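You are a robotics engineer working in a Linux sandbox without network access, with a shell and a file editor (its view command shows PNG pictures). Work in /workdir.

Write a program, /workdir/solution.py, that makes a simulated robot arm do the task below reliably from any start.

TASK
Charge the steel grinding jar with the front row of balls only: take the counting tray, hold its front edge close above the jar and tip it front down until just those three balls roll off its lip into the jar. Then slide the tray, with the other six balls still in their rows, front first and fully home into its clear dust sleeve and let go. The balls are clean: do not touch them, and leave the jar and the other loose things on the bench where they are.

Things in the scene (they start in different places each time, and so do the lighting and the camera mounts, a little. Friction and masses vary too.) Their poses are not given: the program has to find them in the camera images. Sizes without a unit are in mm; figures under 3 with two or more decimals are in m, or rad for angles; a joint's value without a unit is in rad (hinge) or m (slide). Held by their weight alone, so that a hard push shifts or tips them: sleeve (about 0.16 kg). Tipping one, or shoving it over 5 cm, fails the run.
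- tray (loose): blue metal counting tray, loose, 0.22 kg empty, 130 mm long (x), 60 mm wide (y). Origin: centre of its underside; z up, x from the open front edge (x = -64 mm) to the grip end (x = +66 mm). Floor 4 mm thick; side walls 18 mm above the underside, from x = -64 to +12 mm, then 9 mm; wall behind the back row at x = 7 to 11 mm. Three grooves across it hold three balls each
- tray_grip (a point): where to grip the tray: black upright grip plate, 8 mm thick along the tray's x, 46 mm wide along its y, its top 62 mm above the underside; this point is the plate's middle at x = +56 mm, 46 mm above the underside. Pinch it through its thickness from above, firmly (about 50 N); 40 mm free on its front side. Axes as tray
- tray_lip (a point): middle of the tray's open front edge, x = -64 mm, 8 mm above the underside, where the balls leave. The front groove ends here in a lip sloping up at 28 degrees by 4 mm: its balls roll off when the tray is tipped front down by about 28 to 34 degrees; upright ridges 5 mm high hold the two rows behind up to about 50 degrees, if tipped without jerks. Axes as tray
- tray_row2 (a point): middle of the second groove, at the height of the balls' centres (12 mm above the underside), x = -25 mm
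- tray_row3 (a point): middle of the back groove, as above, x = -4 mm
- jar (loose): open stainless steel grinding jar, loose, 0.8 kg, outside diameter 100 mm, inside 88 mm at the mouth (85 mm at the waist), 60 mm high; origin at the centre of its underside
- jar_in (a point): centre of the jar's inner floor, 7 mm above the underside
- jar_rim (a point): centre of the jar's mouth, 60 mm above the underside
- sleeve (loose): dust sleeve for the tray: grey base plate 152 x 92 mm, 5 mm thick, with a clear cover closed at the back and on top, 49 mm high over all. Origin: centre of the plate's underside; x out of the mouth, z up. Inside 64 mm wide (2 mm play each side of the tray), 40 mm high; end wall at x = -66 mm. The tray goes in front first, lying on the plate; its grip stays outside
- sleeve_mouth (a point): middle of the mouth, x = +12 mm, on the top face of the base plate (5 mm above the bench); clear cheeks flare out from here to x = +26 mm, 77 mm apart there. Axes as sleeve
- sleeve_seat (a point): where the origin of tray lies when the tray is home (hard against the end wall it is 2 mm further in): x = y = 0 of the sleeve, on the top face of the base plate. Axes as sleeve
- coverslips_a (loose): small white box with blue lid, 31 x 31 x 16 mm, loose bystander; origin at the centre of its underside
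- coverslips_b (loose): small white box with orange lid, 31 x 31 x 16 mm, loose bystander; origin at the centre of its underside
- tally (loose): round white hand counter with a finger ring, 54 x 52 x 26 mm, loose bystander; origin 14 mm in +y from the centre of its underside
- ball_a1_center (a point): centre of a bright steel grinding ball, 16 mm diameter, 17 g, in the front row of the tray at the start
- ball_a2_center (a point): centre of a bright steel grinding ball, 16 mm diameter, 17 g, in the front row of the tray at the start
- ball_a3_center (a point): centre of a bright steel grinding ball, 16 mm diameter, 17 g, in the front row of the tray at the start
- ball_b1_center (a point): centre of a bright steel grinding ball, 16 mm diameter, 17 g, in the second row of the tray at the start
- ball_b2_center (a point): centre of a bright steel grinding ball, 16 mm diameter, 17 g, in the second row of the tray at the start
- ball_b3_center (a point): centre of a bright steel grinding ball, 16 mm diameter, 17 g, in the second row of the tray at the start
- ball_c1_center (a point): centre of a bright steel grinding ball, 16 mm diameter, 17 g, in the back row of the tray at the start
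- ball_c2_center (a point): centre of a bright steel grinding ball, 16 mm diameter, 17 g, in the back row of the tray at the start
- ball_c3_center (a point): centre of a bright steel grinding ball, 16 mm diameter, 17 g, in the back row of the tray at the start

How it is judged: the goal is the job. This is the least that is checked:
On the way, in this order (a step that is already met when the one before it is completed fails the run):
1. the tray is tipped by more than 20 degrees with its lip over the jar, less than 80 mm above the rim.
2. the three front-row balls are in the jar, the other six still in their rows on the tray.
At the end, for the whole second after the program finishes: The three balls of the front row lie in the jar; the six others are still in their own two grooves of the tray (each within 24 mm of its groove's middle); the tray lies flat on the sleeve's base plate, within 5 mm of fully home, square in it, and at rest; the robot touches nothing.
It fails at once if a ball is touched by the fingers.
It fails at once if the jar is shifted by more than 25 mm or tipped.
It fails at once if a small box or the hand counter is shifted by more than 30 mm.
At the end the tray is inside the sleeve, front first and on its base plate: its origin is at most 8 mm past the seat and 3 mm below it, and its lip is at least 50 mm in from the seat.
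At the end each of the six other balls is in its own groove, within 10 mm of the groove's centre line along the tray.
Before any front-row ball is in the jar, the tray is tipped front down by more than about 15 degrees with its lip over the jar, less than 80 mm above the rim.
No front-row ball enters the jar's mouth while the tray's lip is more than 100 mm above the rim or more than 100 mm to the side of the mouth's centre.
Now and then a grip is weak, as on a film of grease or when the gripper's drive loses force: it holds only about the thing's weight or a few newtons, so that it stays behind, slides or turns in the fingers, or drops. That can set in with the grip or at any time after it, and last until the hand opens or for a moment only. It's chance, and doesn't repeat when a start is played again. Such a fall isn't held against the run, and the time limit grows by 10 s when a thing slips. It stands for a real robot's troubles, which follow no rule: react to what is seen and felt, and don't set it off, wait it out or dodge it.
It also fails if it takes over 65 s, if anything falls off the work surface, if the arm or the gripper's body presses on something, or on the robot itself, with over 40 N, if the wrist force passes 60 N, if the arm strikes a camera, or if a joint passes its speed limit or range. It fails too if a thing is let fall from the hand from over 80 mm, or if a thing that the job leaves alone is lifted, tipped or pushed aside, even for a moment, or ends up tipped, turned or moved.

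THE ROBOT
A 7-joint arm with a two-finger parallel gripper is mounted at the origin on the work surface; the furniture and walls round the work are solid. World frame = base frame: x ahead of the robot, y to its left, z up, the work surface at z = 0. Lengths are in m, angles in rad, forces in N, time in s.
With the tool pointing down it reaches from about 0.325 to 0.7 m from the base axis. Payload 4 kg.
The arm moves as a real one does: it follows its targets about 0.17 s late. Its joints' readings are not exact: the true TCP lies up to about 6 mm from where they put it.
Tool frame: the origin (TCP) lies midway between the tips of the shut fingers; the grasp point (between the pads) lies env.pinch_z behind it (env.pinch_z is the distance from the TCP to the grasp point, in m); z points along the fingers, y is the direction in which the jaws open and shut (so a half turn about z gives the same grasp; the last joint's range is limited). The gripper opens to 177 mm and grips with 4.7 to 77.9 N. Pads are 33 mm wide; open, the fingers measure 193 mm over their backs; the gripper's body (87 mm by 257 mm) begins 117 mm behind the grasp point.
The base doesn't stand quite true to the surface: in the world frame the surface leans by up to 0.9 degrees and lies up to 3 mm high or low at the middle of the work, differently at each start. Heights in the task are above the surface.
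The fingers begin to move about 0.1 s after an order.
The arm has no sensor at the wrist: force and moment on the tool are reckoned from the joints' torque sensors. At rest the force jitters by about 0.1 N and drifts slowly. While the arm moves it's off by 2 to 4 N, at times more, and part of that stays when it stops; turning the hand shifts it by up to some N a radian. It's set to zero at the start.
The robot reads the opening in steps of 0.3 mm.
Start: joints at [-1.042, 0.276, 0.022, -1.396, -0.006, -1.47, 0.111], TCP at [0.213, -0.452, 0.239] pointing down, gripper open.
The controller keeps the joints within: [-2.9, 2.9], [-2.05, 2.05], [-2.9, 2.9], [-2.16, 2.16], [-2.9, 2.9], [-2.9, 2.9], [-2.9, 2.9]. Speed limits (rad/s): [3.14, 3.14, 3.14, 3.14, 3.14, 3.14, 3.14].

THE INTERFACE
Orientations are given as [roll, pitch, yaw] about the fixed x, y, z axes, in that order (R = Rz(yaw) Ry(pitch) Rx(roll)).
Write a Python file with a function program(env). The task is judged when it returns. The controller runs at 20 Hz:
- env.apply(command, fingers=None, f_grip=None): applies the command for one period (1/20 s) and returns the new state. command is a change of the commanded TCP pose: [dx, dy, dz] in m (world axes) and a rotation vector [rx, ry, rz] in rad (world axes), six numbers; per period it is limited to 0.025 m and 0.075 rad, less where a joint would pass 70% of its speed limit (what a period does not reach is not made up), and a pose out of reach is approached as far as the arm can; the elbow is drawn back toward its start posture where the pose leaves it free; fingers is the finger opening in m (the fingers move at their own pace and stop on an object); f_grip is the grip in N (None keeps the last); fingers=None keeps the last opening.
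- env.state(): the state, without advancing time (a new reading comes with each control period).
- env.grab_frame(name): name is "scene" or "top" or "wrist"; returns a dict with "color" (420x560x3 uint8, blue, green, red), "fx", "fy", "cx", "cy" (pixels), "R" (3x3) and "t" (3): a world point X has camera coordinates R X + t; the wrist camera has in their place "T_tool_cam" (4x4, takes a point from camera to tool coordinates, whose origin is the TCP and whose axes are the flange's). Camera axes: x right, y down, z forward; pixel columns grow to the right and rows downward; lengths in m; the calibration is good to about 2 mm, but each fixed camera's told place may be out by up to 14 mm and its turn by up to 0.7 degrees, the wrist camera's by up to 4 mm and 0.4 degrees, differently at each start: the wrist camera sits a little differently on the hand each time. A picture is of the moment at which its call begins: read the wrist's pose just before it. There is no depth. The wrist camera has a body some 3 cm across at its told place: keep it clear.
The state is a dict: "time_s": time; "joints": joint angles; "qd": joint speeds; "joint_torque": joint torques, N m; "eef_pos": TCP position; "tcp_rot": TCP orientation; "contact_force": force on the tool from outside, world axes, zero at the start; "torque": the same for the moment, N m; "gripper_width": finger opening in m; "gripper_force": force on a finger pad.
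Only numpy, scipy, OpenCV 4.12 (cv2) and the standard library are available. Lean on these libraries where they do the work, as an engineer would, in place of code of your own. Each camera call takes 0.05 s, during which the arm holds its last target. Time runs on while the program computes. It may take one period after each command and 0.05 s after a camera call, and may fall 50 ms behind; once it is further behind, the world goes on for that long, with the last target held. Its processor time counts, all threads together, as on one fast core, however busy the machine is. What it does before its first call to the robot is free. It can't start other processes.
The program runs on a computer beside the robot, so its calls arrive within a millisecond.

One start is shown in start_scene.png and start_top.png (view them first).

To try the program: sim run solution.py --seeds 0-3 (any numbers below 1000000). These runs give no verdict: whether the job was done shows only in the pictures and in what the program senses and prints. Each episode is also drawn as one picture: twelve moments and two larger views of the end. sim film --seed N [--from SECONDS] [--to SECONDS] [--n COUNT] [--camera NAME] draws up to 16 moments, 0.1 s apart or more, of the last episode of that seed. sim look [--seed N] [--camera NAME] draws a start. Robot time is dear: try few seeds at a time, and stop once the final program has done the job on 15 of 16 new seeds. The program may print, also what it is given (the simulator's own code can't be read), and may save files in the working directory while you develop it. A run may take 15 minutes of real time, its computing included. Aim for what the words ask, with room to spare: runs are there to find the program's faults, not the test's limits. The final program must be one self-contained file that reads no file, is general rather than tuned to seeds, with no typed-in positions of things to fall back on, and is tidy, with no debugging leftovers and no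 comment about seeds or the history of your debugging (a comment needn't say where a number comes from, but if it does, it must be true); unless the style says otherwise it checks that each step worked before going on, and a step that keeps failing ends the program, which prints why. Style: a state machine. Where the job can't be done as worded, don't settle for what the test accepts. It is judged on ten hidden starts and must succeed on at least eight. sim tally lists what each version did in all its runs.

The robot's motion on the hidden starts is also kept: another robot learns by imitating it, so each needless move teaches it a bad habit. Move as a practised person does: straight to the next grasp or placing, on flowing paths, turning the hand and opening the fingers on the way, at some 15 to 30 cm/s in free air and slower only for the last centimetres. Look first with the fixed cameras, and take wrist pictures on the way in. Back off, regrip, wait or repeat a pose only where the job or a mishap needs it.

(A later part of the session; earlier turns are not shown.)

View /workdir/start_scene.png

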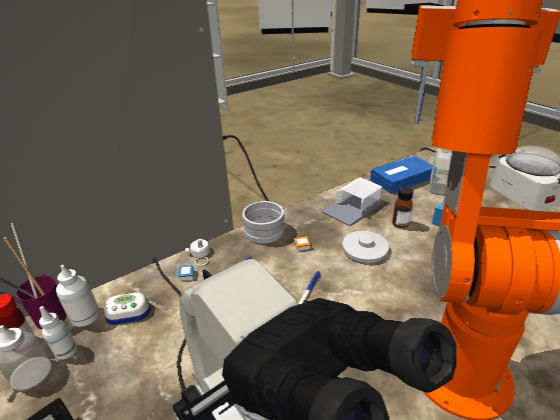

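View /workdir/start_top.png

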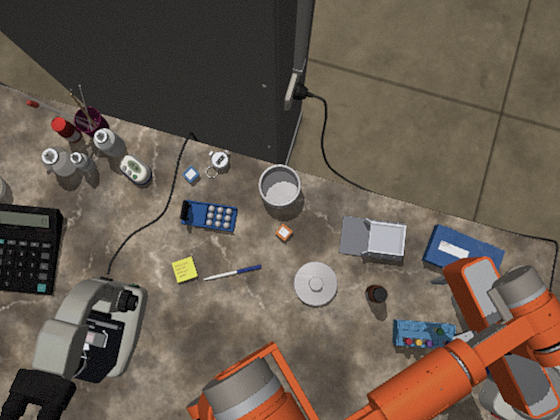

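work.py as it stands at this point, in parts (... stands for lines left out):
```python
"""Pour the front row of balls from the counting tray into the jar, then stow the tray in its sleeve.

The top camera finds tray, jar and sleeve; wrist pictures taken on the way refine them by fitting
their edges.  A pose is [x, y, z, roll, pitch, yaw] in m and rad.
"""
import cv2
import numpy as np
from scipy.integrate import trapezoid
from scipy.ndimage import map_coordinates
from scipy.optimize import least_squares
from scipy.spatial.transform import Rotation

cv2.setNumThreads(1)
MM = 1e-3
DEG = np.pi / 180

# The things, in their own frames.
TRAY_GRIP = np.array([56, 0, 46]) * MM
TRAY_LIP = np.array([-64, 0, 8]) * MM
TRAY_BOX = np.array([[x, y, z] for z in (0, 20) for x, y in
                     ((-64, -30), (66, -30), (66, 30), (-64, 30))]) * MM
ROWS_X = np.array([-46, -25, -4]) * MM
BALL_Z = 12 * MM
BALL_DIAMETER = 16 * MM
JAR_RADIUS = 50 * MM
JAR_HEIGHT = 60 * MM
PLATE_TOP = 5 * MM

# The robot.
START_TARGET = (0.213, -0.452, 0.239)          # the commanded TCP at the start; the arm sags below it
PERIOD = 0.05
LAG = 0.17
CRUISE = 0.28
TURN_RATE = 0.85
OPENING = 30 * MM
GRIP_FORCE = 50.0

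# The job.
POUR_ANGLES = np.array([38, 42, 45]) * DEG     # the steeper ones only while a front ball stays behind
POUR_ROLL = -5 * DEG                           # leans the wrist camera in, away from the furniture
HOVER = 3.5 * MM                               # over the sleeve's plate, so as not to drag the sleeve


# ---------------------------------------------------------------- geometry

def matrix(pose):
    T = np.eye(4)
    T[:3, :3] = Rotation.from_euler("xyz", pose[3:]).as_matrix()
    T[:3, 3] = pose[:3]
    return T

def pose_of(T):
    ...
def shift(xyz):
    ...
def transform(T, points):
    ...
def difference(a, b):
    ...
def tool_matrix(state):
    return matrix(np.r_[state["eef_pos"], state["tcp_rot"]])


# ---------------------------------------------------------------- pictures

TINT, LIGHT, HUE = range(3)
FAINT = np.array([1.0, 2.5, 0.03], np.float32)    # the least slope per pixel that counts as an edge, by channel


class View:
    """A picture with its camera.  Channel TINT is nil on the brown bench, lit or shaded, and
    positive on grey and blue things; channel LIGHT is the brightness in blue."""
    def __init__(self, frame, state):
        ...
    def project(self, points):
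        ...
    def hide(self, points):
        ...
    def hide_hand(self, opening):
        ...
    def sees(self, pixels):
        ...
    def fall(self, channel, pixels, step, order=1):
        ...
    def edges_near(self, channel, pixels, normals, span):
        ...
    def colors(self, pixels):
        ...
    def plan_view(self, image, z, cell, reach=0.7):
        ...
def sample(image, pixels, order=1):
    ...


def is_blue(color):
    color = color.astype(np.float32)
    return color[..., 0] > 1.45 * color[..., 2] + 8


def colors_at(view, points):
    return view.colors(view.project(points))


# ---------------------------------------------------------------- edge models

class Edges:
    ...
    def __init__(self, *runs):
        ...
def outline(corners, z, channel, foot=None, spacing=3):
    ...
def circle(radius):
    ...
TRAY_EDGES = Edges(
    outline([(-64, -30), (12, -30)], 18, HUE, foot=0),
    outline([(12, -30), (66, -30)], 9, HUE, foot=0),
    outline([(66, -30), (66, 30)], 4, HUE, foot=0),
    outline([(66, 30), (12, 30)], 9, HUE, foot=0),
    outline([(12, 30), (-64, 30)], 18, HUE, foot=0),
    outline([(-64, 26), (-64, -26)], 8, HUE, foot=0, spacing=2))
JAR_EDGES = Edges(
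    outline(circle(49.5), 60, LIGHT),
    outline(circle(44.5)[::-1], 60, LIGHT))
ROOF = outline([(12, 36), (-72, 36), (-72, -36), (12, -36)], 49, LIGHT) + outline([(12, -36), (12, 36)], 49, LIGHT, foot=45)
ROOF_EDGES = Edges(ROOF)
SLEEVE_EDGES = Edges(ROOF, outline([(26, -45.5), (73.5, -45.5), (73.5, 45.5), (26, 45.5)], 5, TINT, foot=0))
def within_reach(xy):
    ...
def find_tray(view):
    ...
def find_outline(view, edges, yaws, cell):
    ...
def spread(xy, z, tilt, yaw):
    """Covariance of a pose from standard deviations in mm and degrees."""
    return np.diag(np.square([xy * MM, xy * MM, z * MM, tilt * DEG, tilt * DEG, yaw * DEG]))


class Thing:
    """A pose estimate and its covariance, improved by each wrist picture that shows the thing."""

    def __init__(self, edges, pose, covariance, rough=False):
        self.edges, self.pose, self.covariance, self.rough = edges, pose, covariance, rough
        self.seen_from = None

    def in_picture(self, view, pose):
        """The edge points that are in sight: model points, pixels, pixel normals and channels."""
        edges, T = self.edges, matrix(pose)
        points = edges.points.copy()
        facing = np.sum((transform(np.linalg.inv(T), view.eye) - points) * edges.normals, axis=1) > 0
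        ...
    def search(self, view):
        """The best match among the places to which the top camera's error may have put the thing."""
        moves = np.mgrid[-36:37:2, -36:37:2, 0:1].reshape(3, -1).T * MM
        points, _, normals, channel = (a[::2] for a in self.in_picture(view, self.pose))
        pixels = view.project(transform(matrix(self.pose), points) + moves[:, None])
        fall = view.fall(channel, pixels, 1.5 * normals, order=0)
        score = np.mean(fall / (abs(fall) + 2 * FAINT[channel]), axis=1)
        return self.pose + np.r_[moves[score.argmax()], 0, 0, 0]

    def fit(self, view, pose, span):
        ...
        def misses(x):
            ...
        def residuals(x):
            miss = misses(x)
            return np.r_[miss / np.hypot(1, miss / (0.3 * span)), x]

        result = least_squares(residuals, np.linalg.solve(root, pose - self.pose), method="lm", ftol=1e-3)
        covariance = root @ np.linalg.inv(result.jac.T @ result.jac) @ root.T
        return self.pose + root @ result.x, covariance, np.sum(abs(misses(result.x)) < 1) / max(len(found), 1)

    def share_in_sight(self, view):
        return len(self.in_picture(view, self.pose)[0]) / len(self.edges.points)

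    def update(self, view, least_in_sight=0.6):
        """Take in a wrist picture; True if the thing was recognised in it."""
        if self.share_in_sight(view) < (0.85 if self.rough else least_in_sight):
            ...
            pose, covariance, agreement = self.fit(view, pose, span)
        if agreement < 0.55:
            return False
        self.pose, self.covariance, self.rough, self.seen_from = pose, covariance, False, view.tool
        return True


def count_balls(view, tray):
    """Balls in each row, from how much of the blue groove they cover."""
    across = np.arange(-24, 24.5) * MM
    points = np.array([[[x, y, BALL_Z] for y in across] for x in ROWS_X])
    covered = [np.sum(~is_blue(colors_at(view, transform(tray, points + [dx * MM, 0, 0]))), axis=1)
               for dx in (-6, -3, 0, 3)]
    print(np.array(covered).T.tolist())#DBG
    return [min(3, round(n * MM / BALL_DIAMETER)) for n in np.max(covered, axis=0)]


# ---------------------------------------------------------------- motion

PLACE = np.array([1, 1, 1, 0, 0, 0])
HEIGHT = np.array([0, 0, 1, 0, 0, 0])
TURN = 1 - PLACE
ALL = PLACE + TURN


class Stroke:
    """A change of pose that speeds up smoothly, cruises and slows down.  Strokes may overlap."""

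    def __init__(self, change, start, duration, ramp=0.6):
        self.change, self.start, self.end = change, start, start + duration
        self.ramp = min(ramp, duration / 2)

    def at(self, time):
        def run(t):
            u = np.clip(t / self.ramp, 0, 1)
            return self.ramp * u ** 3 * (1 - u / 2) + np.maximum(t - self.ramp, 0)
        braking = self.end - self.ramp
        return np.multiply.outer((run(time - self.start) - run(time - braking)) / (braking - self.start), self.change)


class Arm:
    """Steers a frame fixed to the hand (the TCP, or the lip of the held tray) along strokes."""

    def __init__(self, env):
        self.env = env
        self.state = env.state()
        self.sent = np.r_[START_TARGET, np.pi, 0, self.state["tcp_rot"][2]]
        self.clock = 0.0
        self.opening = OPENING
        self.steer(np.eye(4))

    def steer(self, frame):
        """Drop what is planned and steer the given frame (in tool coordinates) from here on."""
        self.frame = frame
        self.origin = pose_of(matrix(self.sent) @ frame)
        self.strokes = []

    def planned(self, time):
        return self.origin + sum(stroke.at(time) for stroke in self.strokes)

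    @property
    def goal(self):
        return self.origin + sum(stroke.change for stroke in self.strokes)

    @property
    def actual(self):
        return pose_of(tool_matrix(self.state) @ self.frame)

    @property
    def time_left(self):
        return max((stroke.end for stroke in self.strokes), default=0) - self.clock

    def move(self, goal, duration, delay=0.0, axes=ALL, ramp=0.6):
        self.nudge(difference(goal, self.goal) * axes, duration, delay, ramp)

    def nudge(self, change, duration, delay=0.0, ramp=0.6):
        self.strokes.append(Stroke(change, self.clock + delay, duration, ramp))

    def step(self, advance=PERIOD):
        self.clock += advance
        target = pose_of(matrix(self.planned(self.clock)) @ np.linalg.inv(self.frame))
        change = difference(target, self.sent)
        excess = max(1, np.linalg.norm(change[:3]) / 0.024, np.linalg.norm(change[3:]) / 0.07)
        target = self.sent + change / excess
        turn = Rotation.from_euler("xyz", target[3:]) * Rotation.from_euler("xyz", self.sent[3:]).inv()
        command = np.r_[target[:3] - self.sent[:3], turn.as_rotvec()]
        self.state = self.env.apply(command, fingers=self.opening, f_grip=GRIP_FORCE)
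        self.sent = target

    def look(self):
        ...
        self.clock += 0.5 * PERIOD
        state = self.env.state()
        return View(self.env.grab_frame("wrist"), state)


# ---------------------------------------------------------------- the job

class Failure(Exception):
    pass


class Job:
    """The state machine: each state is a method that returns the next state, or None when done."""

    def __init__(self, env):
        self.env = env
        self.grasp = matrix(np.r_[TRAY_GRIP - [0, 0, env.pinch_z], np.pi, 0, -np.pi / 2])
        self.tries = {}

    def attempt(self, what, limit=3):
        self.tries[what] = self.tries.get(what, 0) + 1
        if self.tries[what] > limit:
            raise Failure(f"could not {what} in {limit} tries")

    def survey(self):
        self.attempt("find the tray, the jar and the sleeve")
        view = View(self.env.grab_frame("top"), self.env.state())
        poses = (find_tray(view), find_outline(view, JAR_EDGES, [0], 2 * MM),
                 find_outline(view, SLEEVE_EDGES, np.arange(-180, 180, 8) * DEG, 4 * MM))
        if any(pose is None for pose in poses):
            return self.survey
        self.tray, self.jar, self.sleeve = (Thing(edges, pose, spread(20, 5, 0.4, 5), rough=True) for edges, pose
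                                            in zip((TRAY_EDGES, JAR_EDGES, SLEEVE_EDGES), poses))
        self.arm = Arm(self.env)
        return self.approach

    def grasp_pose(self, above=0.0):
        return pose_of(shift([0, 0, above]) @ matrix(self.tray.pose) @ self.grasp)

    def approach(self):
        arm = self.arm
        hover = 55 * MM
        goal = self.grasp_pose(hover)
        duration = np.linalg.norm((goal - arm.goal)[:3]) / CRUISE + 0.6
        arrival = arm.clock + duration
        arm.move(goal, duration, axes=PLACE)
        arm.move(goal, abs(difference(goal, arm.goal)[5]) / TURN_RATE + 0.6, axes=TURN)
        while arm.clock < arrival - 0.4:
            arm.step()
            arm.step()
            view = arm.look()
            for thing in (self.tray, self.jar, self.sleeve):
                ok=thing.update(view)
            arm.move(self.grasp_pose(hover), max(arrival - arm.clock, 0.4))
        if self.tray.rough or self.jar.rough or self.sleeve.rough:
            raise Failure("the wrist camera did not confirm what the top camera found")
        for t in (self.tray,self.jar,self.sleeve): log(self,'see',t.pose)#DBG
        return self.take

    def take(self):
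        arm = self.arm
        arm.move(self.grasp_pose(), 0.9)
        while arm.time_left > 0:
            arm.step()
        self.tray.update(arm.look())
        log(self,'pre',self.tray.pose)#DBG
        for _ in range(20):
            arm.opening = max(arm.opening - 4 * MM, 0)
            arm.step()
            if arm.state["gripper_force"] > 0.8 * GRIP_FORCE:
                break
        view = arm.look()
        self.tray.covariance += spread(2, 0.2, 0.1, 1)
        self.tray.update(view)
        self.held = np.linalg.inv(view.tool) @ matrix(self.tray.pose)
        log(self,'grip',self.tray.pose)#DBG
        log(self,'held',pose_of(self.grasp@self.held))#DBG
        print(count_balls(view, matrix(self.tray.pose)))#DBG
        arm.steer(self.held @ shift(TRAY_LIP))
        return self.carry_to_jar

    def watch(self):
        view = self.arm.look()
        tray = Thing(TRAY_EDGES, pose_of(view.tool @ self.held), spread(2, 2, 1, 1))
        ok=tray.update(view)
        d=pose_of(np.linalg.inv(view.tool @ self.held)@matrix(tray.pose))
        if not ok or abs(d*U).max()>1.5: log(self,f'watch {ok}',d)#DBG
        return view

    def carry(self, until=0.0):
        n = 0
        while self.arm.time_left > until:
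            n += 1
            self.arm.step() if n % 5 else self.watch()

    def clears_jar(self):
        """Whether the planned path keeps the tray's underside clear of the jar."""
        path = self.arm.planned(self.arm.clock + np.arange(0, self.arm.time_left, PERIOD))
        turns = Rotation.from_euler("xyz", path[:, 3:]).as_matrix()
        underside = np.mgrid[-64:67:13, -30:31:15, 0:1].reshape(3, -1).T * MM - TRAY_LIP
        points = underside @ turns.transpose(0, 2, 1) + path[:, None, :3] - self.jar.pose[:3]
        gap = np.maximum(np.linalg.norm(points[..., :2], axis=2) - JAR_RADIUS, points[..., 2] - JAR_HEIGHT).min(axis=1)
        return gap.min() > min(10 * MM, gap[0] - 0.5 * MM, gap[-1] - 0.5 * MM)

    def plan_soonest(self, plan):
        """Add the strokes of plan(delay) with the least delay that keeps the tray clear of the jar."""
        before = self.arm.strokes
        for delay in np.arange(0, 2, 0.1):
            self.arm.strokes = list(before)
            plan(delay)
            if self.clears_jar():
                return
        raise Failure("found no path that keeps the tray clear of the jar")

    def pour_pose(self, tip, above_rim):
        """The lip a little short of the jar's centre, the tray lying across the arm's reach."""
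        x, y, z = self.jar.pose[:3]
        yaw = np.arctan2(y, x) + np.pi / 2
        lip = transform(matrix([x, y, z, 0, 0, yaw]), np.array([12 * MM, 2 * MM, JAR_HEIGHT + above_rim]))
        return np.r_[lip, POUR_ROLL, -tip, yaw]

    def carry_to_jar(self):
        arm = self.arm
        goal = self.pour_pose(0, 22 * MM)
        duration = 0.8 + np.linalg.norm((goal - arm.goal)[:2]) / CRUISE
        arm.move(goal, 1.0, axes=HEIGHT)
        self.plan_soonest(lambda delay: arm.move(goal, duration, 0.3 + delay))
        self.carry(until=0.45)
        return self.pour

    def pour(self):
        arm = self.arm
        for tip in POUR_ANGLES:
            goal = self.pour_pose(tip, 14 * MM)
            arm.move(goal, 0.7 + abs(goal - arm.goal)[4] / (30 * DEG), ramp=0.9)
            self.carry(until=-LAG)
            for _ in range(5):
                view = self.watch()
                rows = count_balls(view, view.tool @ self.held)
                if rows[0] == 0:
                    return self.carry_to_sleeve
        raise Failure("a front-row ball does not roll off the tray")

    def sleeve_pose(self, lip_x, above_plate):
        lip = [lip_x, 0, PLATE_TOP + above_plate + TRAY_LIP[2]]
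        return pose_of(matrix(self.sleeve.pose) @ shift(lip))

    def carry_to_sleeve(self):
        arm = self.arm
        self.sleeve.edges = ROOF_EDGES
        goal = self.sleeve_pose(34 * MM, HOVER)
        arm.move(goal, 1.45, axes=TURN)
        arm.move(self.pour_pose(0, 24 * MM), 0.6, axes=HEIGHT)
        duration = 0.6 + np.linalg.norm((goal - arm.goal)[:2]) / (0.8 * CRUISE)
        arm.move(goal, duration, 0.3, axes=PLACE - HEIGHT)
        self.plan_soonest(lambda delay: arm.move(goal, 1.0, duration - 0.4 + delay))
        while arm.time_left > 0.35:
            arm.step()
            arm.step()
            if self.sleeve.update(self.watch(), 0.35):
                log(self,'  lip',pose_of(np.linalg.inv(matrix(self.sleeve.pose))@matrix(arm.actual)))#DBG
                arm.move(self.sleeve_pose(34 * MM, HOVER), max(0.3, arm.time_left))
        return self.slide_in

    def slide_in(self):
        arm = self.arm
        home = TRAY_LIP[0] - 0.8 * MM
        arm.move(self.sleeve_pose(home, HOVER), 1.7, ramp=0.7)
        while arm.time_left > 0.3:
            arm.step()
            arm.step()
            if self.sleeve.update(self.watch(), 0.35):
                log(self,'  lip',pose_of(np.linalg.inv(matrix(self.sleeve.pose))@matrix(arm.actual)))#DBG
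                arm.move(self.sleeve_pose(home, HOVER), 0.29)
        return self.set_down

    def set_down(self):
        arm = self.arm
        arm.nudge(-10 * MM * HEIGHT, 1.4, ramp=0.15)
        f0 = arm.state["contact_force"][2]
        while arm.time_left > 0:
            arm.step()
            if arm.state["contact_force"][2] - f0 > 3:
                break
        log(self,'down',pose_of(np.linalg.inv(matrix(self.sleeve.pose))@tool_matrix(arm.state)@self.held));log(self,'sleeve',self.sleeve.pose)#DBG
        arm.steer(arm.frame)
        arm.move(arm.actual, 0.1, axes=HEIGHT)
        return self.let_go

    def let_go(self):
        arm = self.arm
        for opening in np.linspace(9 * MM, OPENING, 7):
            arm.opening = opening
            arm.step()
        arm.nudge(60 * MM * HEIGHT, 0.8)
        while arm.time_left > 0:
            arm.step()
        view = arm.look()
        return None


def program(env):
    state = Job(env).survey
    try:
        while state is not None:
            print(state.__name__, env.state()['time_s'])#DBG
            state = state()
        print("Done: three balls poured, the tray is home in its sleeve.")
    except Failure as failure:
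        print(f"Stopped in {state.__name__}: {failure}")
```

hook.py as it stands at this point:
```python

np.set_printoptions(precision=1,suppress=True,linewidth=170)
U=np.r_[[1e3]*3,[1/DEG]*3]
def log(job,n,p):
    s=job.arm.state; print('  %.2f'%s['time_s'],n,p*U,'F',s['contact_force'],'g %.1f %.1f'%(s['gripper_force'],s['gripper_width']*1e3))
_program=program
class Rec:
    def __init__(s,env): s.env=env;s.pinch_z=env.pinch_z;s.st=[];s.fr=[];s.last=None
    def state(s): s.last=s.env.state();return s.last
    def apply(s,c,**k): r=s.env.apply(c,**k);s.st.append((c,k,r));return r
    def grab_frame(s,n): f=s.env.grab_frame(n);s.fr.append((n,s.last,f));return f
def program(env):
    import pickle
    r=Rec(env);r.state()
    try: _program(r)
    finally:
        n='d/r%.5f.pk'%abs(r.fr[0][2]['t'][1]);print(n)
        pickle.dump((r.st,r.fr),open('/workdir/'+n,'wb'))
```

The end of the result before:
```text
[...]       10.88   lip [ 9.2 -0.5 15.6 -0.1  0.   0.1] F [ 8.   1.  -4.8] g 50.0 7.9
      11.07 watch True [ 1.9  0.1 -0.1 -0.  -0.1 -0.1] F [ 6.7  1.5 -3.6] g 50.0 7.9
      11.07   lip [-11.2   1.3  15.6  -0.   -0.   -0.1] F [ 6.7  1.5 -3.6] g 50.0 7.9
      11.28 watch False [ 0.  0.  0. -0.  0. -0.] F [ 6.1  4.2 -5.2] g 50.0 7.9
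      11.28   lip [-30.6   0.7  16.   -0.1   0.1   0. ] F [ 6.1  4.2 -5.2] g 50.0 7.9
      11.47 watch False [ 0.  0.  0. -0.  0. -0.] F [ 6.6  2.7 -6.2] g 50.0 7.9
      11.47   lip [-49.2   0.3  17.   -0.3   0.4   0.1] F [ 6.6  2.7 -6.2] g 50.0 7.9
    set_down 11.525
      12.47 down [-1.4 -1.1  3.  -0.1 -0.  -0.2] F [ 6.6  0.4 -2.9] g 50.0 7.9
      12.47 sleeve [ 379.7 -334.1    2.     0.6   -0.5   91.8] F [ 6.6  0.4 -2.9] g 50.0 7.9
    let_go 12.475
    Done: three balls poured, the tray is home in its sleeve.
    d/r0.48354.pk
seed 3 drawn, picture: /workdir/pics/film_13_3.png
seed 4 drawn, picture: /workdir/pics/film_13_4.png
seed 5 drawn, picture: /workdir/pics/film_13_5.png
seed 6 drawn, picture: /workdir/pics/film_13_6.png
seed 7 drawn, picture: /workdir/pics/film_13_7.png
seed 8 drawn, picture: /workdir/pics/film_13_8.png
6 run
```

```bash
cd /workdir; python3 - <<'E'
s=open('work.py').read()
def rep(a,b):
    global s
    assert a in s,a
    s=s.replace(a,b)
rep("PLATE_TOP = 5 * MM\n","""PLATE_TOP = 5 * MM
SLEEVE_COVER = np.array([[x, y, z] for x in (-72, 26) for y in (-40, 40) for z in (5, 49)]) * MM
""")
rep("""TRAY_BOX = np.array([[x, y, z] for z in (0, 20) for x, y in
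                     ((-64, -30), (66, -30), (66, 30), (-64, 30))]) * MM
""","""TRAY_UNDERSIDE = np.mgrid[-64:67:13, -30:31:15, 0:1].reshape(3, -1).T * MM
GRIP_THICKNESS = 8 * MM
""")
rep("GRIP_FORCE = 50.0\n","GRIP_FORCE = 50.0\nTIGHT_GRIP_FORCE = 75.0                        # once the tray has slipped\n")
rep("HOVER = 3.5 * MM                               # over the sleeve's plate, so as not to drag the sleeve\n","""HOVER = 3 * MM                                 # over the sleeve's plate, so as not to drag the sleeve
LIP_AT_ENTRY = 34 * MM                         # along the sleeve's x, just outside its cheeks
LIP_AT_HOME = TRAY_LIP[0] - 0.5 * MM
ABOVE_GRASP = 55 * MM                          # the fingertips clear the grip plate
""")
rep("""def colors_at(view, points):
    return view.colors(view.project(points))""","""def colors_at(view, T, points):
    return view.colors(view.project(transform(T, points)))""")
for n in ('balls','deck','plate'): rep(f"colors_at(view, transform(T, {n}))",f"colors_at(view, T, {n})")
rep("colors_at(view, transform(tray, points + [dx * MM, 0, 0]))","colors_at(view, tray, points + [dx * MM, 0, 0])")
rep('''positive on grey and blue things; channel LIGHT is the brightness in blue."""''','''positive on grey things; LIGHT is the brightness in blue; HUE is high on blue things."""''')
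rep('''    def __init__(self, edges, pose, covariance, rough=False):
        self.edges, self.pose, self.covariance, self.rough = edges, pose, covariance, rough
        self.seen_from = None
''','''    def __init__(self, edges, pose, covariance, searches=0):
        self.edges, self.pose, self.covariance = edges, pose, covariance
        self.searches = searches    # wide searches that must succeed before the pose is trusted
        self.agreement = 0.0
        self.seen_from = None
''')
rep("The best match among the places to which the top camera's error may have put the thing.","The best match within a few centimetres of the estimate.")
a=s.index("    def share_in_sight");b=s.index("def count_balls")
s=s[:a]+'''    def update(self, view, least_in_sight=0.5):
        """Take in a wrist picture; True if the thing was recognised in it."""
        if len(self.in_picture(view, self.pose)[0]) < least_in_sight * len(self.edges.points):
            return False
        if self.seen_from is not None:
            # The errors of the arm and of the camera's mount change as the hand moves and turns.
            moved = pose_of(np.linalg.inv(self.seen_from) @ view.tool)
            drift = 0.15 + 4 * np.linalg.norm(moved[:3]) + 3 * np.linalg.norm(moved[3:])
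            self.covariance = self.covariance + spread(drift, drift / 2, drift / 30, drift / 5)
        pose = self.search(view) if self.searches else self.pose
        for span in (6, 3):
            pose, covariance, self.agreement = self.fit(view, pose, span)
        if self.agreement < 0.55:
            return False
        self.pose, self.searches = pose, max(self.searches - 1, 0)
        if not self.searches:
            self.covariance, self.seen_from = covariance, view.tool
        return True


'''+s[b:]
rep("self.opening = OPENING\n","self.opening, self.grip_force = OPENING, GRIP_FORCE\n")
rep("f_grip=GRIP_FORCE","f_grip=self.grip_force")
rep('''    @property
    def actual(self):
        return pose_of(tool_matrix(self.state) @ self.frame)
''','''    @property
    def actual(self):
        return pose_of(tool_matrix(self.state) @ self.frame)

    @property
    def upward_force(self):
        return self.state["contact_force"][2]
''')
rep('''    def step(self, advance''','''    def brake(self, duration=0.3):
        """Drop what is planned and ease to a stop."""
        here = self.planned(self.clock)
        speed = (here - self.planned(self.clock - PERIOD)) / PERIOD
        stroke = Stroke(speed * duration, self.clock - duration, 2 * duration)
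        self.origin, self.strokes = here - stroke.at(self.clock), [stroke]

    def finish(self, time_left=0.0):
        while self.time_left > time_left:
            self.step()

    def step(self, advance''')
s=s[:s.index("class Failure")]+'''class Failure(Exception):
    """The job cannot go on."""


class Slip(Exception):
    """The tray is no longer held firmly."""


class Job:
    """The state machine: each state is a method that returns the next state, or None when done.

    survey > approach > take > carry_to_jar > pour > carry_to_sleeve > slide_in > set_down > check_home
    A slip leads to rescue > find_again > take, and on from where the job stood.
    """

    def __init__(self, env):
        self.env = env
        self.arm = Arm(env)
        self.grasp = matrix(np.r_[TRAY_GRIP - [0, 0, env.pinch_z], np.pi, 0, -np.pi / 2])
        self.tray = self.jar = self.sleeve = None
        self.stood_at = None                # the tray's pose on the bench at the start
        self.gripped = self.held = None     # the tray in tool coordinates: as gripped, and as last seen
        self.unseen = 0
        self.front_row = 3                  # balls in the front row; None while they may be rolling off
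        self.tries = Counter()

    def run(self):
        state = self.survey
        while state is not None:
            print(state.__name__, self.env.state()['time_s'])#DBG
            try:
                state = state()
            except Slip as slip:
                print(f"Slip in {state.__name__}: {slip}.")
                state = self.rescue
            except Failure as failure:
                print(f"Stopped in {state.__name__}: {failure}.")
                return

    def attempt(self, what, limit=3):
        self.tries[what] += 1
        if self.tries[what] > limit:
            raise Failure(f"could not {what} in {limit} tries")

    # ------------------------------------------------------------ states

    def survey(self):
        self.attempt("find the tray, the jar and the sleeve")
        view = View(self.env.grab_frame("top"), self.arm.state)
        tray = find_tray(view)
        jar = find_outline(view, JAR_EDGES, [0], 2 * MM)
        sleeve = find_outline(view, SLEEVE_EDGES, np.arange(-180, 180, 8) * DEG, 4 * MM)
        if tray is None or jar is None or sleeve is None:
            return self.survey
        self.tray = Thing(TRAY_EDGES, tray, spread(20, 5, 0.4, 5), searches=2)
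        self.jar = Thing(JAR_EDGES, jar, spread(20, 5, 0.4, 0.1), searches=2)
        self.sleeve = Thing(SLEEVE_EDGES, sleeve, spread(20, 5, 0.05, 5), searches=2)
        return self.approach

    def approach(self):
        """One sweep to above the grip plate; the wrist camera passes all three things on the way."""
        arm, things = self.arm, (self.tray, self.jar, self.sleeve)
        goal = self.grasp_pose(ABOVE_GRASP)
        way = difference(goal, arm.goal)
        arm.move(goal, np.linalg.norm(way[:3]) / CRUISE + 0.6, axes=PLACE)
        arm.move(goal, abs(way[5]) / TURN_RATE + 0.6, axes=TURN)
        while arm.time_left > 0.45:
            arm.step()
            arm.step()
            view = arm.look()
            for thing in things:
                thing.update(view, 0.8 if thing.searches else 0.6)
            arm.move(self.grasp_pose(ABOVE_GRASP), max(arm.time_left, 0.4))
        for t in things: log(self,'see',t.pose)#DBG
        if any(thing.searches for thing in things):
            raise Failure("the wrist camera did not confirm what the top camera found")
        self.stood_at = self.tray.pose
        self.sleeve.edges = ROOF_EDGES      # the carried tray will hide the plate
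        tray_to_sleeve = matrix([0, 0, 0, 0, 0, self.sleeve.pose[5] - self.tray.pose[5]])
        self.sleeve.pose[3:] = pose_of(matrix(self.tray.pose) @ tray_to_sleeve)[3:]   # the same bench, the same lean
        return self.take

    def take(self):
        self.attempt("get a firm grip on the tray", 5)
        arm = self.arm
        goal = self.grasp_pose()
        arm.move(goal, 0.4 + np.linalg.norm((goal - arm.goal)[:3]) / 0.11)
        arm.finish()
        for _ in range(16):
            arm.opening = max(arm.opening - 4 * MM, 0)
            arm.step()
            if arm.opening == 0 and self.grip_is_firm():
                break
        view = arm.look()
        self.tray.covariance = self.tray.covariance + spread(2, 0.2, 0.1, 1)
        if not (self.grip_is_firm() and self.sees_tray(self.tray, view)):
            print("The grip did not take.")
            self.open_fingers()
            return self.find_again
        self.gripped = self.held = np.linalg.inv(view.tool) @ matrix(self.tray.pose)
        self.unseen = 0
        log(self,'held',pose_of(self.grasp@self.held))#DBG
        arm.steer(self.held @ shift(TRAY_LIP))
        if self.in_sleeve():
            arm.move(self.sleeve_pose(self.lip_in_sleeve()[0], HOVER), 0.5)
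            self.carry(0.25)
            return self.slide_in
        front_row = self.count_front_row(view)
        if self.front_row not in (None, front_row):
            raise Failure(f"the front row holds {front_row} balls instead of {self.front_row}")
        self.front_row = front_row
        return self.carry_to_jar if front_row else self.carry_to_sleeve

    def carry_to_jar(self):
        self.plan_carry(self.pour_pose(0, CARRY_ABOVE_RIM))
        self.carry(0.45)
        return self.pour

    def pour(self):
        arm = self.arm
        self.front_row = None
        for tip in POUR_ANGLES:
            goal = self.pour_pose(tip, POUR_ABOVE_RIM)
            arm.move(goal, 0.7 + abs(goal - arm.goal)[4] / POUR_RATE, ramp=0.9)
            self.carry(-LAG)
            for _ in range(5):
                if self.count_front_row(self.watch()) == 0:
                    self.front_row = 0
                    return self.carry_to_sleeve
        raise Failure("a front-row ball does not roll off the tray")

    def carry_to_sleeve(self):
        self.plan_carry(self.sleeve_pose(LIP_AT_ENTRY, HOVER))
        if not self.home_in_on(LIP_AT_ENTRY):
            self.sleeve.searches = 1
            while not self.sleeve.update(self.watch(), 0.3):
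                self.attempt("see the sleeve's mouth")
            self.arm.move(self.sleeve_pose(LIP_AT_ENTRY, HOVER), 0.7)
            self.carry(0.3)
        return self.slide_in

    def slide_in(self):
        self.attempt("slide the tray home", 4)
        arm = self.arm
        goal = self.sleeve_pose(LIP_AT_HOME, HOVER)
        arm.move(goal, 0.7 + np.linalg.norm((goal - arm.goal)[:3]) / SLIDE_SPEED, ramp=0.7)
        if self.home_in_on(LIP_AT_HOME, shove_limit=6 * MM):
            return self.set_down
        print("The sleeve moved or was lost from sight; backing out.")
        arm.brake()
        arm.move(self.sleeve_pose(LIP_AT_ENTRY, HOVER), 1.4)
        self.home_in_on(LIP_AT_ENTRY)
        return self.slide_in

    def set_down(self):
        self.touch_down(HOVER + 8 * MM, 9 * MM)
        log(self,'down',pose_of(np.linalg.inv(matrix(self.sleeve.pose))@matrix(self.tray.pose)));log(self,'sleeve',self.sleeve.pose)#DBG
        self.open_fingers()
        self.arm.nudge(ABOVE_GRASP * HEIGHT, 0.7)
        self.arm.finish()
        return self.check_home

    def check_home(self):
        self.attempt("see the tray at home in the sleeve", 5)
        view = self.arm.look()
        self.tray.covariance = spread(3, 0.3, 0.1, 1)
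        self.tray.seen_from = None
        if not (self.sleeve.update(view) and self.sees_tray(self.tray, view)):
            return self.check_home
        short, aside, _ = (self.lip_in_sleeve() - TRAY_LIP) / MM
        print('home',short,aside,self.tray.agreement)#DBG
        if short > 2.5 or abs(aside) > 5:
            print(f"The tray lies {short:.1f} mm short of its seat and {aside:.1f} mm aside; taking it again.")
            return self.take
        print(f"Done: the front row is poured and the tray lies {abs(short):.1f} mm from its seat.")
        return None

    def rescue(self):
        """Grip harder, put the tray down on the nearest place known to be free and let go of it."""
        arm = self.arm
        arm.grip_force = TIGHT_GRIP_FORCE
        arm.brake()
        if self.has_tray():
            if self.in_sleeve():
                arm.move(self.sleeve_pose(self.lip_in_sleeve()[0], HOVER), 0.3, axes=HEIGHT)
            else:
                places = [self.aim(matrix(self.stood_at) @ shift(TRAY_LIP + [5 * MM, 0, 6 * MM]))]
                if self.front_row == 0:
                    places.append(self.sleeve_pose(LIP_AT_ENTRY, 6 * MM))
                self.plan_carry(min(places, key=lambda place: np.linalg.norm((place - arm.goal)[:2])))
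            unloaded = arm.upward_force
            while arm.time_left > 0.1 and self.has_tray():
                self.tray.pose = pose_of(tool_matrix(arm.state) @ self.held)
                arm.step()
                log(self,'rescue',self.tray.pose)#DBG
                if arm.upward_force - unloaded > 15:
                    self.unload()
                    break
            else:
                self.touch_down(14 * MM, 15 * MM)
        self.open_fingers()
        return self.find_again

    def find_again(self):
        """Find the tray lying near where it was last held, and bring the fingers to its grip plate."""
        self.attempt("find the tray lying flat within reach of the fingers", 6)
        arm = self.arm
        view = arm.look()
        self.sleeve.update(view)
        lip = self.lip_in_sleeve()
        on_plate = lip[0] < 75 * MM and abs(lip[1]) < 50 * MM
        z = self.sleeve.pose[2] + PLATE_TOP if on_plate else self.stood_at[2]
        x, y, *_, yaw = self.tray.pose
        if self.in_sleeve():
            guesses = [Thing(TRAY_EDGES, np.r_[x, y, z, self.sleeve.pose[3:]], spread(4, 0.5, 0.5, 2))]
        else:
            guesses = [Thing(TRAY_EDGES, np.r_[x, y, z, 0, 0, yaw + turn], spread(20, 2, 0.7, 6), searches=1)
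                       for turn in np.arange(-24, 25, 8) * DEG]
        found = [guess for guess in guesses if self.sees_tray(guess, view)]
        if found:
            self.tray = max(found, key=lambda guess: guess.agreement)
            log(self,'found %.2f'%self.tray.agreement,self.tray.pose)#DBG
            way = difference(self.grasp_pose(), arm.goal)
            if np.linalg.norm(way[:2]) < 8 * MM and np.linalg.norm(way[3:]) < 10 * DEG:
                return self.take
        # Rise clear of the plate and of the jar before moving across, or to get a wider view.
        arm.nudge(max(z + 120 * MM - arm.goal[2], 0) * HEIGHT, 0.8)
        above = self.grasp_pose() if found else np.r_[arm.goal[:3], np.pi, 0, arm.goal[5]]
        arm.move(above, 1.0, delay=0.5, axes=ALL - HEIGHT)
        arm.finish()
        return self.take if found else self.find_again

    # ------------------------------------------------------------ goals

    def grasp_pose(self, above=0.0):
        return pose_of(shift([0, 0, above]) @ matrix(self.tray.pose) @ self.grasp)

    def aim(self, lip):
        """The pose of the steered frame that puts the lip of the tray, as it is held now, at lip."""
        return pose_of(lip @ np.linalg.inv(self.held @ shift(TRAY_LIP)) @ self.arm.frame)

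    def pour_pose(self, tip, above_rim):
        """The lip a little short of the jar's centre, the tray lying across the arm's reach."""
        x, y, z = self.jar.pose[:3]
        yaw = np.arctan2(y, x) + np.pi / 2
        lip = transform(matrix([x, y, z, 0, 0, yaw]), np.array([12 * MM, 2 * MM, JAR_HEIGHT + above_rim]))
        return self.aim(matrix(np.r_[lip, POUR_ROLL, -tip, yaw]))

    def sleeve_pose(self, lip_x, above_plate):
        return self.aim(matrix(self.sleeve.pose) @ shift([lip_x, 0, PLATE_TOP + above_plate + TRAY_LIP[2]]))

    # ------------------------------------------------------------ checks

    def lip_in_sleeve(self):
        return transform(np.linalg.inv(matrix(self.sleeve.pose)) @ matrix(self.tray.pose), TRAY_LIP)

    def in_sleeve(self):
        x, y, z = self.lip_in_sleeve()
        return x < 24 * MM and abs(y) < 15 * MM and z < 40 * MM

    def has_tray(self):
        return self.arm.state["gripper_width"] > GRIP_THICKNESS / 2

    def grip_is_firm(self):
        state = self.arm.state
        return state["gripper_force"] > 0.6 * GRIP_FORCE and abs(state["gripper_width"] - GRIP_THICKNESS) < 1.5 * MM

    def sees_tray(self, tray, view):
        """Update an estimate of the tray from as much of it as the sleeve's cover leaves in sight."""
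        if np.linalg.norm(self.lip_in_sleeve()) < 0.1:
            view = copy.copy(view)
            view.free = view.free.copy()
            view.hide(transform(matrix(self.sleeve.pose), SLEEVE_COVER))
        return tray.update(view, 0.05)

    def count_front_row(self, view):
        front, *others = count_balls(view, view.tool @ self.held)
        if others != [3, 3]:
            raise Failure(f"the two back rows hold {others[0]} and {others[1]} balls instead of three each")
        return front

    def feel(self):
        if not self.grip_is_firm():
            log(self,'feel',self.tray.pose)#DBG
            raise Slip("the grip went weak")

    def watch(self):
        """A wrist picture, checked for the tray having moved in the fingers."""
        view = self.arm.look()
        self.feel()
        tray = Thing(TRAY_EDGES, pose_of(view.tool @ self.gripped), spread(3, 3, 1, 1))
        self.tray.pose = pose_of(view.tool @ self.held)
        self.unseen = 0 if self.sees_tray(tray, view) else self.unseen + 1
        held = np.linalg.inv(view.tool) @ matrix(tray.pose)
        moved = np.linalg.norm(transform(held - self.gripped, TRAY_UNDERSIDE), axis=1).max()
        WATCH.append((moved*1e3,tray.agreement))#DBG
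        if self.unseen or moved>.0035: log(self,f'watch {self.unseen} {tray.agreement:.2f}',pose_of(np.linalg.inv(self.gripped)@held))#DBG
        if self.unseen > 1:
            raise Slip("the tray is no longer where it was gripped")
        if moved > SLIP_LIMIT:
            self.held = held
            raise Slip(f"the tray moved {moved / MM:.0f} mm in the fingers")
        if not self.unseen and self.lip_in_sleeve()[0] > LIP_AT_ENTRY + 10 * MM:
            self.held = self.held @ matrix(0.4 * pose_of(np.linalg.inv(self.held) @ held))
        return view

    # ------------------------------------------------------------ moves with the tray

    def jar_gaps(self, path):
        """The room between the tray's underside and the jar at each pose of the steered frame."""
        underside = transform(np.linalg.inv(self.arm.frame) @ self.held, TRAY_UNDERSIDE)
        turns = Rotation.from_euler("xyz", path[:, 3:]).as_matrix()
        points = underside @ turns.transpose(0, 2, 1) + path[:, None, :3] - self.jar.pose[:3]
        beside = np.linalg.norm(points[..., :2], axis=2) - JAR_RADIUS
        return np.maximum(beside, points[..., 2] - JAR_HEIGHT).min(axis=1)

    def move_soonest(self, goal, duration, delay, axes):
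        """Add a stroke with the least extra delay at which the tray does not skim the jar."""
        arm = self.arm
        for extra in np.arange(0, 1.55, 0.1):
            if extra:
                arm.strokes.pop()
            arm.move(goal, duration, delay + extra, axes)
            gaps = self.jar_gaps(arm.planned(arm.clock + np.arange(0, arm.time_left + PERIOD, PERIOD)))
            around = np.minimum(np.maximum.accumulate(gaps), np.maximum.accumulate(gaps[::-1])[::-1])
            if np.all(gaps > np.minimum(around, JAR_CLEARANCE) - 0.5 * MM):
                return

    def plan_carry(self, goal):
        """Overlapping strokes: level out and rise above the jar's rim, cross to the goal, come down."""
        arm = self.arm
        start = arm.goal
        way = difference(goal, start)
        distance = np.linalg.norm(way[:2])
        if distance < 15 * MM and abs(way[4]) < 10 * DEG:
            arm.move(goal, 0.4, axes=ALL - HEIGHT)
            arm.move(goal, 0.4 + abs(way[2]) / CLIMB, axes=HEIGHT)
            return
        rise = self.pour_pose(0, CARRY_ABOVE_RIM)[2] - start[2]
        arm.nudge(rise * HEIGHT, 0.5 + abs(rise) / CLIMB)
        arm.move(goal, 0.65 + abs(way[4]) / TURN_RATE, axes=PITCH)
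        cramped = JAR_CLEARANCE - self.jar_gaps(start[None])[0]
        if cramped > 0 and rise > JAR_HEIGHT / 2:
            away = start[:2] - self.jar.pose[:2]
            arm.nudge(np.r_[cramped * away / np.linalg.norm(away), 0, 0, 0, 0], 0.5, delay=0.15)
        self.move_soonest(goal, 0.8 + max(distance / CRUISE, abs(way[5]) / TURN_RATE), 0.3, ALL - HEIGHT)
        drop = arm.goal[2] - goal[2]
        if drop > MM:
            self.move_soonest(goal, 0.5 + drop / CLIMB, arm.time_left - 0.7, HEIGHT)

    def hold_on(self, steps):
        for _ in range(steps):
            self.arm.step()
            self.feel()

    def carry(self, time_left):
        """Follow the planned strokes, feeling and watching the grip, until only time_left remains."""
        for beat in itertools.count(1):
            if self.arm.time_left <= time_left:
                return
            if beat % 4:
                self.hold_on(1)
            else:
                self.watch()

    def home_in_on(self, lip_x, shove_limit=np.inf):
        """Follow the planned strokes nearly to their end, correcting them as the sleeve is seen.
        True if the sleeve was seen and stayed in its place."""
        arm = self.arm
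        place, seen = self.sleeve.pose[:2], False
        while arm.time_left > 0.35:
            self.hold_on(2)
            self.sleeve.covariance = self.sleeve.covariance + spread(0.5, 0, 0, 0.1)
            if self.sleeve.update(self.watch(), 0.35):
                log(self,'  lip %.2f'%self.sleeve.agreement,np.r_[self.lip_in_sleeve(),(self.tray.pose-self.sleeve.pose)[3:]]) if VERB else 0#DBG
                seen = True
                if np.linalg.norm(self.sleeve.pose[:2] - place) > shove_limit:
                    return False
                arm.move(self.sleeve_pose(lip_x, HOVER), np.clip(arm.time_left, 0.3, 0.5))
        print('   sleeve moved',(self.sleeve.pose[:2] - place)*1e3)#DBG
        return seen

    def touch_down(self, depth, speed):
        """Sink, while the planned strokes run out, until the tray's weight is taken off the hand."""
        arm = self.arm
        settled = arm.clock + arm.time_left
        hanging = arm.upward_force
        arm.nudge(-depth * HEIGHT, depth / speed + 0.15, ramp=0.15)
        while arm.time_left > 0 and self.has_tray():
            self.tray.pose = pose_of(tool_matrix(arm.state) @ self.held)
            if arm.upward_force - hanging > (3 if arm.clock >= settled else 10):
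                break
            arm.step()
        self.unload()

    def unload(self):
        """Stop sinking at the height that the lagging arm has reached."""
        self.arm.brake(0.1)
        self.arm.move(self.arm.actual, 0.1, axes=HEIGHT)

    def open_fingers(self):
        arm = self.arm
        for opening in np.linspace(arm.state["gripper_width"] + MM, OPENING, 6):
            arm.opening = opening
            arm.step()
        arm.step()
        arm.steer(np.eye(4))


def program(env):
    Job(env).run()
'''
rep("import cv2\n","import copy\nimport itertools\nfrom collections import Counter\n\nimport cv2\n")
rep("TURN = 1 - PLACE\n","PITCH = np.array([0, 0, 0, 0, 1, 0])\nTURN = 1 - PLACE\n")
rep("TURN_RATE = 0.85\n","CLIMB = 0.15\nTURN_RATE = 0.85\n")
rep("# The job.\n","""# The job.
JAR_CLEARANCE = 10 * MM
CARRY_ABOVE_RIM = 23 * MM                      # height of the lip
POUR_ABOVE_RIM = 14 * MM
POUR_RATE = 30 * DEG
SLIDE_SPEED = 0.1
SLIP_LIMIT = 6 * MM
""")
open('work.py','w').write(s)
h=open('hook.py').read()
h=h.replace("_program=program","_program=program;WATCH=[];VERB=0;WEAK=None")
h=h.replace("    def apply(s,c,**k): r=s.env.apply(c,**k);s.st.append((c,k,r));return r","""    over=False
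    def apply(s,c,**k):
        t=s.st[-1][2]['time_s'] if s.st else 0
        if WEAK and not s.over and WEAK[0]<t<WEAK[1]:
            if k['fingers']>s.st[-1][1]['fingers']: s.over=True
            else: k['f_grip']=WEAK[2]
        r=s.env.apply(c,**k);s.st.append((c,k,r));return r""")
h=h.replace("        n='d/r","        if WATCH: print('watch max moved %.1f min agree %.2f'%(max(w[0] for w in WATCH),min(w[1] for w in WATCH)))\n        n='d/r")
open('hook.py','w').write(h)
E
cat work.py hook.py > dev.py; echo VERB=1 >> dev.py; sim run dev.py --seeds 9,28
```

```text
seed 9: ran (15.06 s, 0.41 s of it while the program computed)
  peaks (forces smoothed over 0.04 s; joint_speed as a share of its limit): {'wrist_N': 5.61, 'joint_speed': 0.29}
  printed:
    survey 0.0
    approach 0.4583
      2.81 see [455.   47.7  -1.9   0.   -0.  100.7] F [-2.1  2.2 -2.2] g 0.0 29.9
      2.81 see [492.7 -61.6  -0.8  -0.3  -0.4  -0. ] F [-2.1  2.2 -2.2] g 0.0 29.9
      2.81 see [ 367.9 -357.5    1.5   -0.    -0.    75.5] F [-2.1  2.2 -2.2] g 0.0 29.9
    take 2.8583
      4.31 held [-3.6 -0.9  0.6 -0.1  0.  -0. ] F [-1.1  2.9 -3.3] g 50.0 7.9
    [[44, 49, 48, 43], [38, 45, 49, 48], [34, 44, 49, 47]]
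    carry_to_jar 4.3583
    pour 5.8583
    [[0, 0, 0, 0], [42, 46, 47, 47], [39, 46, 47, 47]]
    carry_to_sleeve 8.1083
      9.86   lip 1.00 [102.4 -10.7  76.4  -1.   -0.1   1.8] F [-0.   2.3 -3.4] g 50.0 7.9
      10.06   lip 1.00 [62.4 -5.3 63.9 -0.4 -0.   0.9] F [-1.3  2.6 -5. ] g 50.0 7.9
      10.26   lip 1.00 [40.8 -3.7 39.8 -0.3 -0.   0.6] F [-0.8  2.2 -4.7] g 50.0 7.9
       sleeve moved [-1.9 -1. ]
    slide_in 10.3083
      10.46   lip 1.00 [34.6  0.1 21.2  0.1 -0.1  0.3] F [-0.7  2.5 -5.5] g 50.0 7.9
      10.66   lip 1.00 [31.8  0.2 16.   0.  -0.   0.1] F [-1.1  2.8 -5.3] g 50.0 7.9
      10.86   lip 1.00 [24.9  2.1 14.1  0.2 -0.   0.2] F [-1.6  3.2 -5. ] g 50.0 7.9
      11.06   lip 1.00 [ 9.2 -0.1 14.7 -0.  -0.   0.1] F [-0.5  2.6 -5.6] g 50.0 7.9
      11.26   lip 0.88 [-11.2   0.   14.9  -0.   -0.    0. ] F [-1.1  2.  -4.3] g 50.0 7.9
      11.46   lip 0.78 [-31.9   0.5  15.3  -0.    0.   -0.1] F [-0.7  2.6 -4.5] g 50.0 7.9
      11.66   lip 1.00 [-50.1   0.3  15.9  -0.1   0.1  -0. ] F [-0.9  1.4 -5.3] g 50.0 7.9
       sleeve moved [0.2 1.5]
    set_down 11.7083
      12.61 down [-1.3 -1.2  2.4 -0.1  0.  -0.1] F [-1.1  1.5 -1.3] g 50.0 7.9
      12.61 sleeve [ 366.2 -357.     2.5    0.1   -0.1   75.2] F [-1.1  1.5 -1.3] g 50.0 7.9
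    check_home 13.6583
    home -0.9572532034270304 -1.4465439434993912 0.8648648648648649
    Done: the front row is poured and the tray lies 1.0 mm from its seat.
    watch max moved 2.4 min agree 0.72
    d/r0.48541.pk
seed 28: ran (14.85 s, 0.4 s of it while the program computed)
  peaks (forces smoothed over 0.04 s; joint_speed as a share of its limit): {'wrist_N': 5.45, 'joint_speed': 0.3}
  printed:
    survey 0.0
    approach 0.45
      3.00 see [454.7  96.5  -0.7   0.   -0.3  70.6] F [-0.5  0.2  0.1] g 0.0 29.9
      3.00 see [511.  -96.3   2.1  -0.3  -1.   -0. ] F [-0.5  0.2  0.1] g 0.0 29.9
      3.00 see [ 389.4 -307.6   -0.6   -0.1   -0.1   93.8] F [-0.5  0.2  0.1] g 0.0 29.9
    take 3.05
      4.50 held [-0.5  0.3  0.6 -0.2 -0.1 -0. ] F [-0.1  0.9  0.5] g 50.0 7.9
    [[38, 45, 49, 46], [38, 45, 49, 48], [33, 44, 49, 49]]
    carry_to_jar 4.55
    pour 5.8
    [[0, 0, 0, 0], [41, 46, 47, 47], [38, 46, 47, 47]]
    carry_to_sleeve 8.05
      9.60   lip 1.00 [ 83.  -34.1  79.1  -1.1  -0.8  -3.1] F [ 2.2  2.9 -3.2] g 50.0 7.9
      9.80   lip 1.00 [ 51.2 -12.7  63.7  -0.7  -0.3  -1.4] F [-1.1  1.1 -2.7] g 50.0 7.9
      10.00   lip 1.00 [41.3 -4.7 38.3 -0.2 -0.3 -0.5] F [-1.4  1.3 -2.6] g 50.0 7.9
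       sleeve moved [-0.4  0.5]
    slide_in 10.05
      10.20   lip 1.00 [38.1 -5.5 20.9 -0.3 -0.1  0.4] F [-0.6  3.1 -1.6] g 50.0 7.9
      10.40   lip 1.00 [33.2 -1.5 16.1 -0.1 -0.   0.1] F [ 0.3  2.7 -2.1] g 50.0 7.9
      10.60   lip 1.00 [25.4  3.4 14.1  0.3 -0.1 -0.2] F [-0.7  2.4 -3.7] g 50.0 7.9
      10.80   lip 1.00 [ 8.1 -0.4 15.2 -0.1  0.  -0.2] F [-0.5  2.2 -2.9] g 50.0 7.9
      11.00   lip 0.82 [-11.9   1.4  15.3  -0.    0.   -0.4] F [ 0.   2.  -1.9] g 50.0 7.9
      11.20   lip 0.77 [-31.1   0.4  15.5  -0.    0.   -0.3] F [-0.1  2.3 -2.3] g 50.0 7.9
      11.40   lip 0.86 [-50.3   1.8  15.8  -0.    0.1  -0.5] F [ 0.3  1.5 -3.3] g 50.0 7.9
       sleeve moved [-0.1  1.7]
    set_down 11.45
      12.40 down [-1.7 -0.3  1.9 -0.1  0.1 -0.3] F [-1.3  2.9  0.2] g 50.0 7.9
      12.40 sleeve [ 388.9 -305.3    0.3   -0.1   -0.3   93.6] F [-1.3  2.9  0.2] g 50.0 7.9
    check_home 13.45
    home -0.9629684976583258 -1.0030970634623424 0.84375
    Done: the front row is poured and the tray lies 1.0 mm from its seat.
    watch max moved 2.2 min agree 0.73
    d/r0.47129.pk
seed 9 drawn, picture: /workdir/pics/film_15_9.png
seed 28 drawn, picture: /workdir/pics/film_15_28.png
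2 run
```

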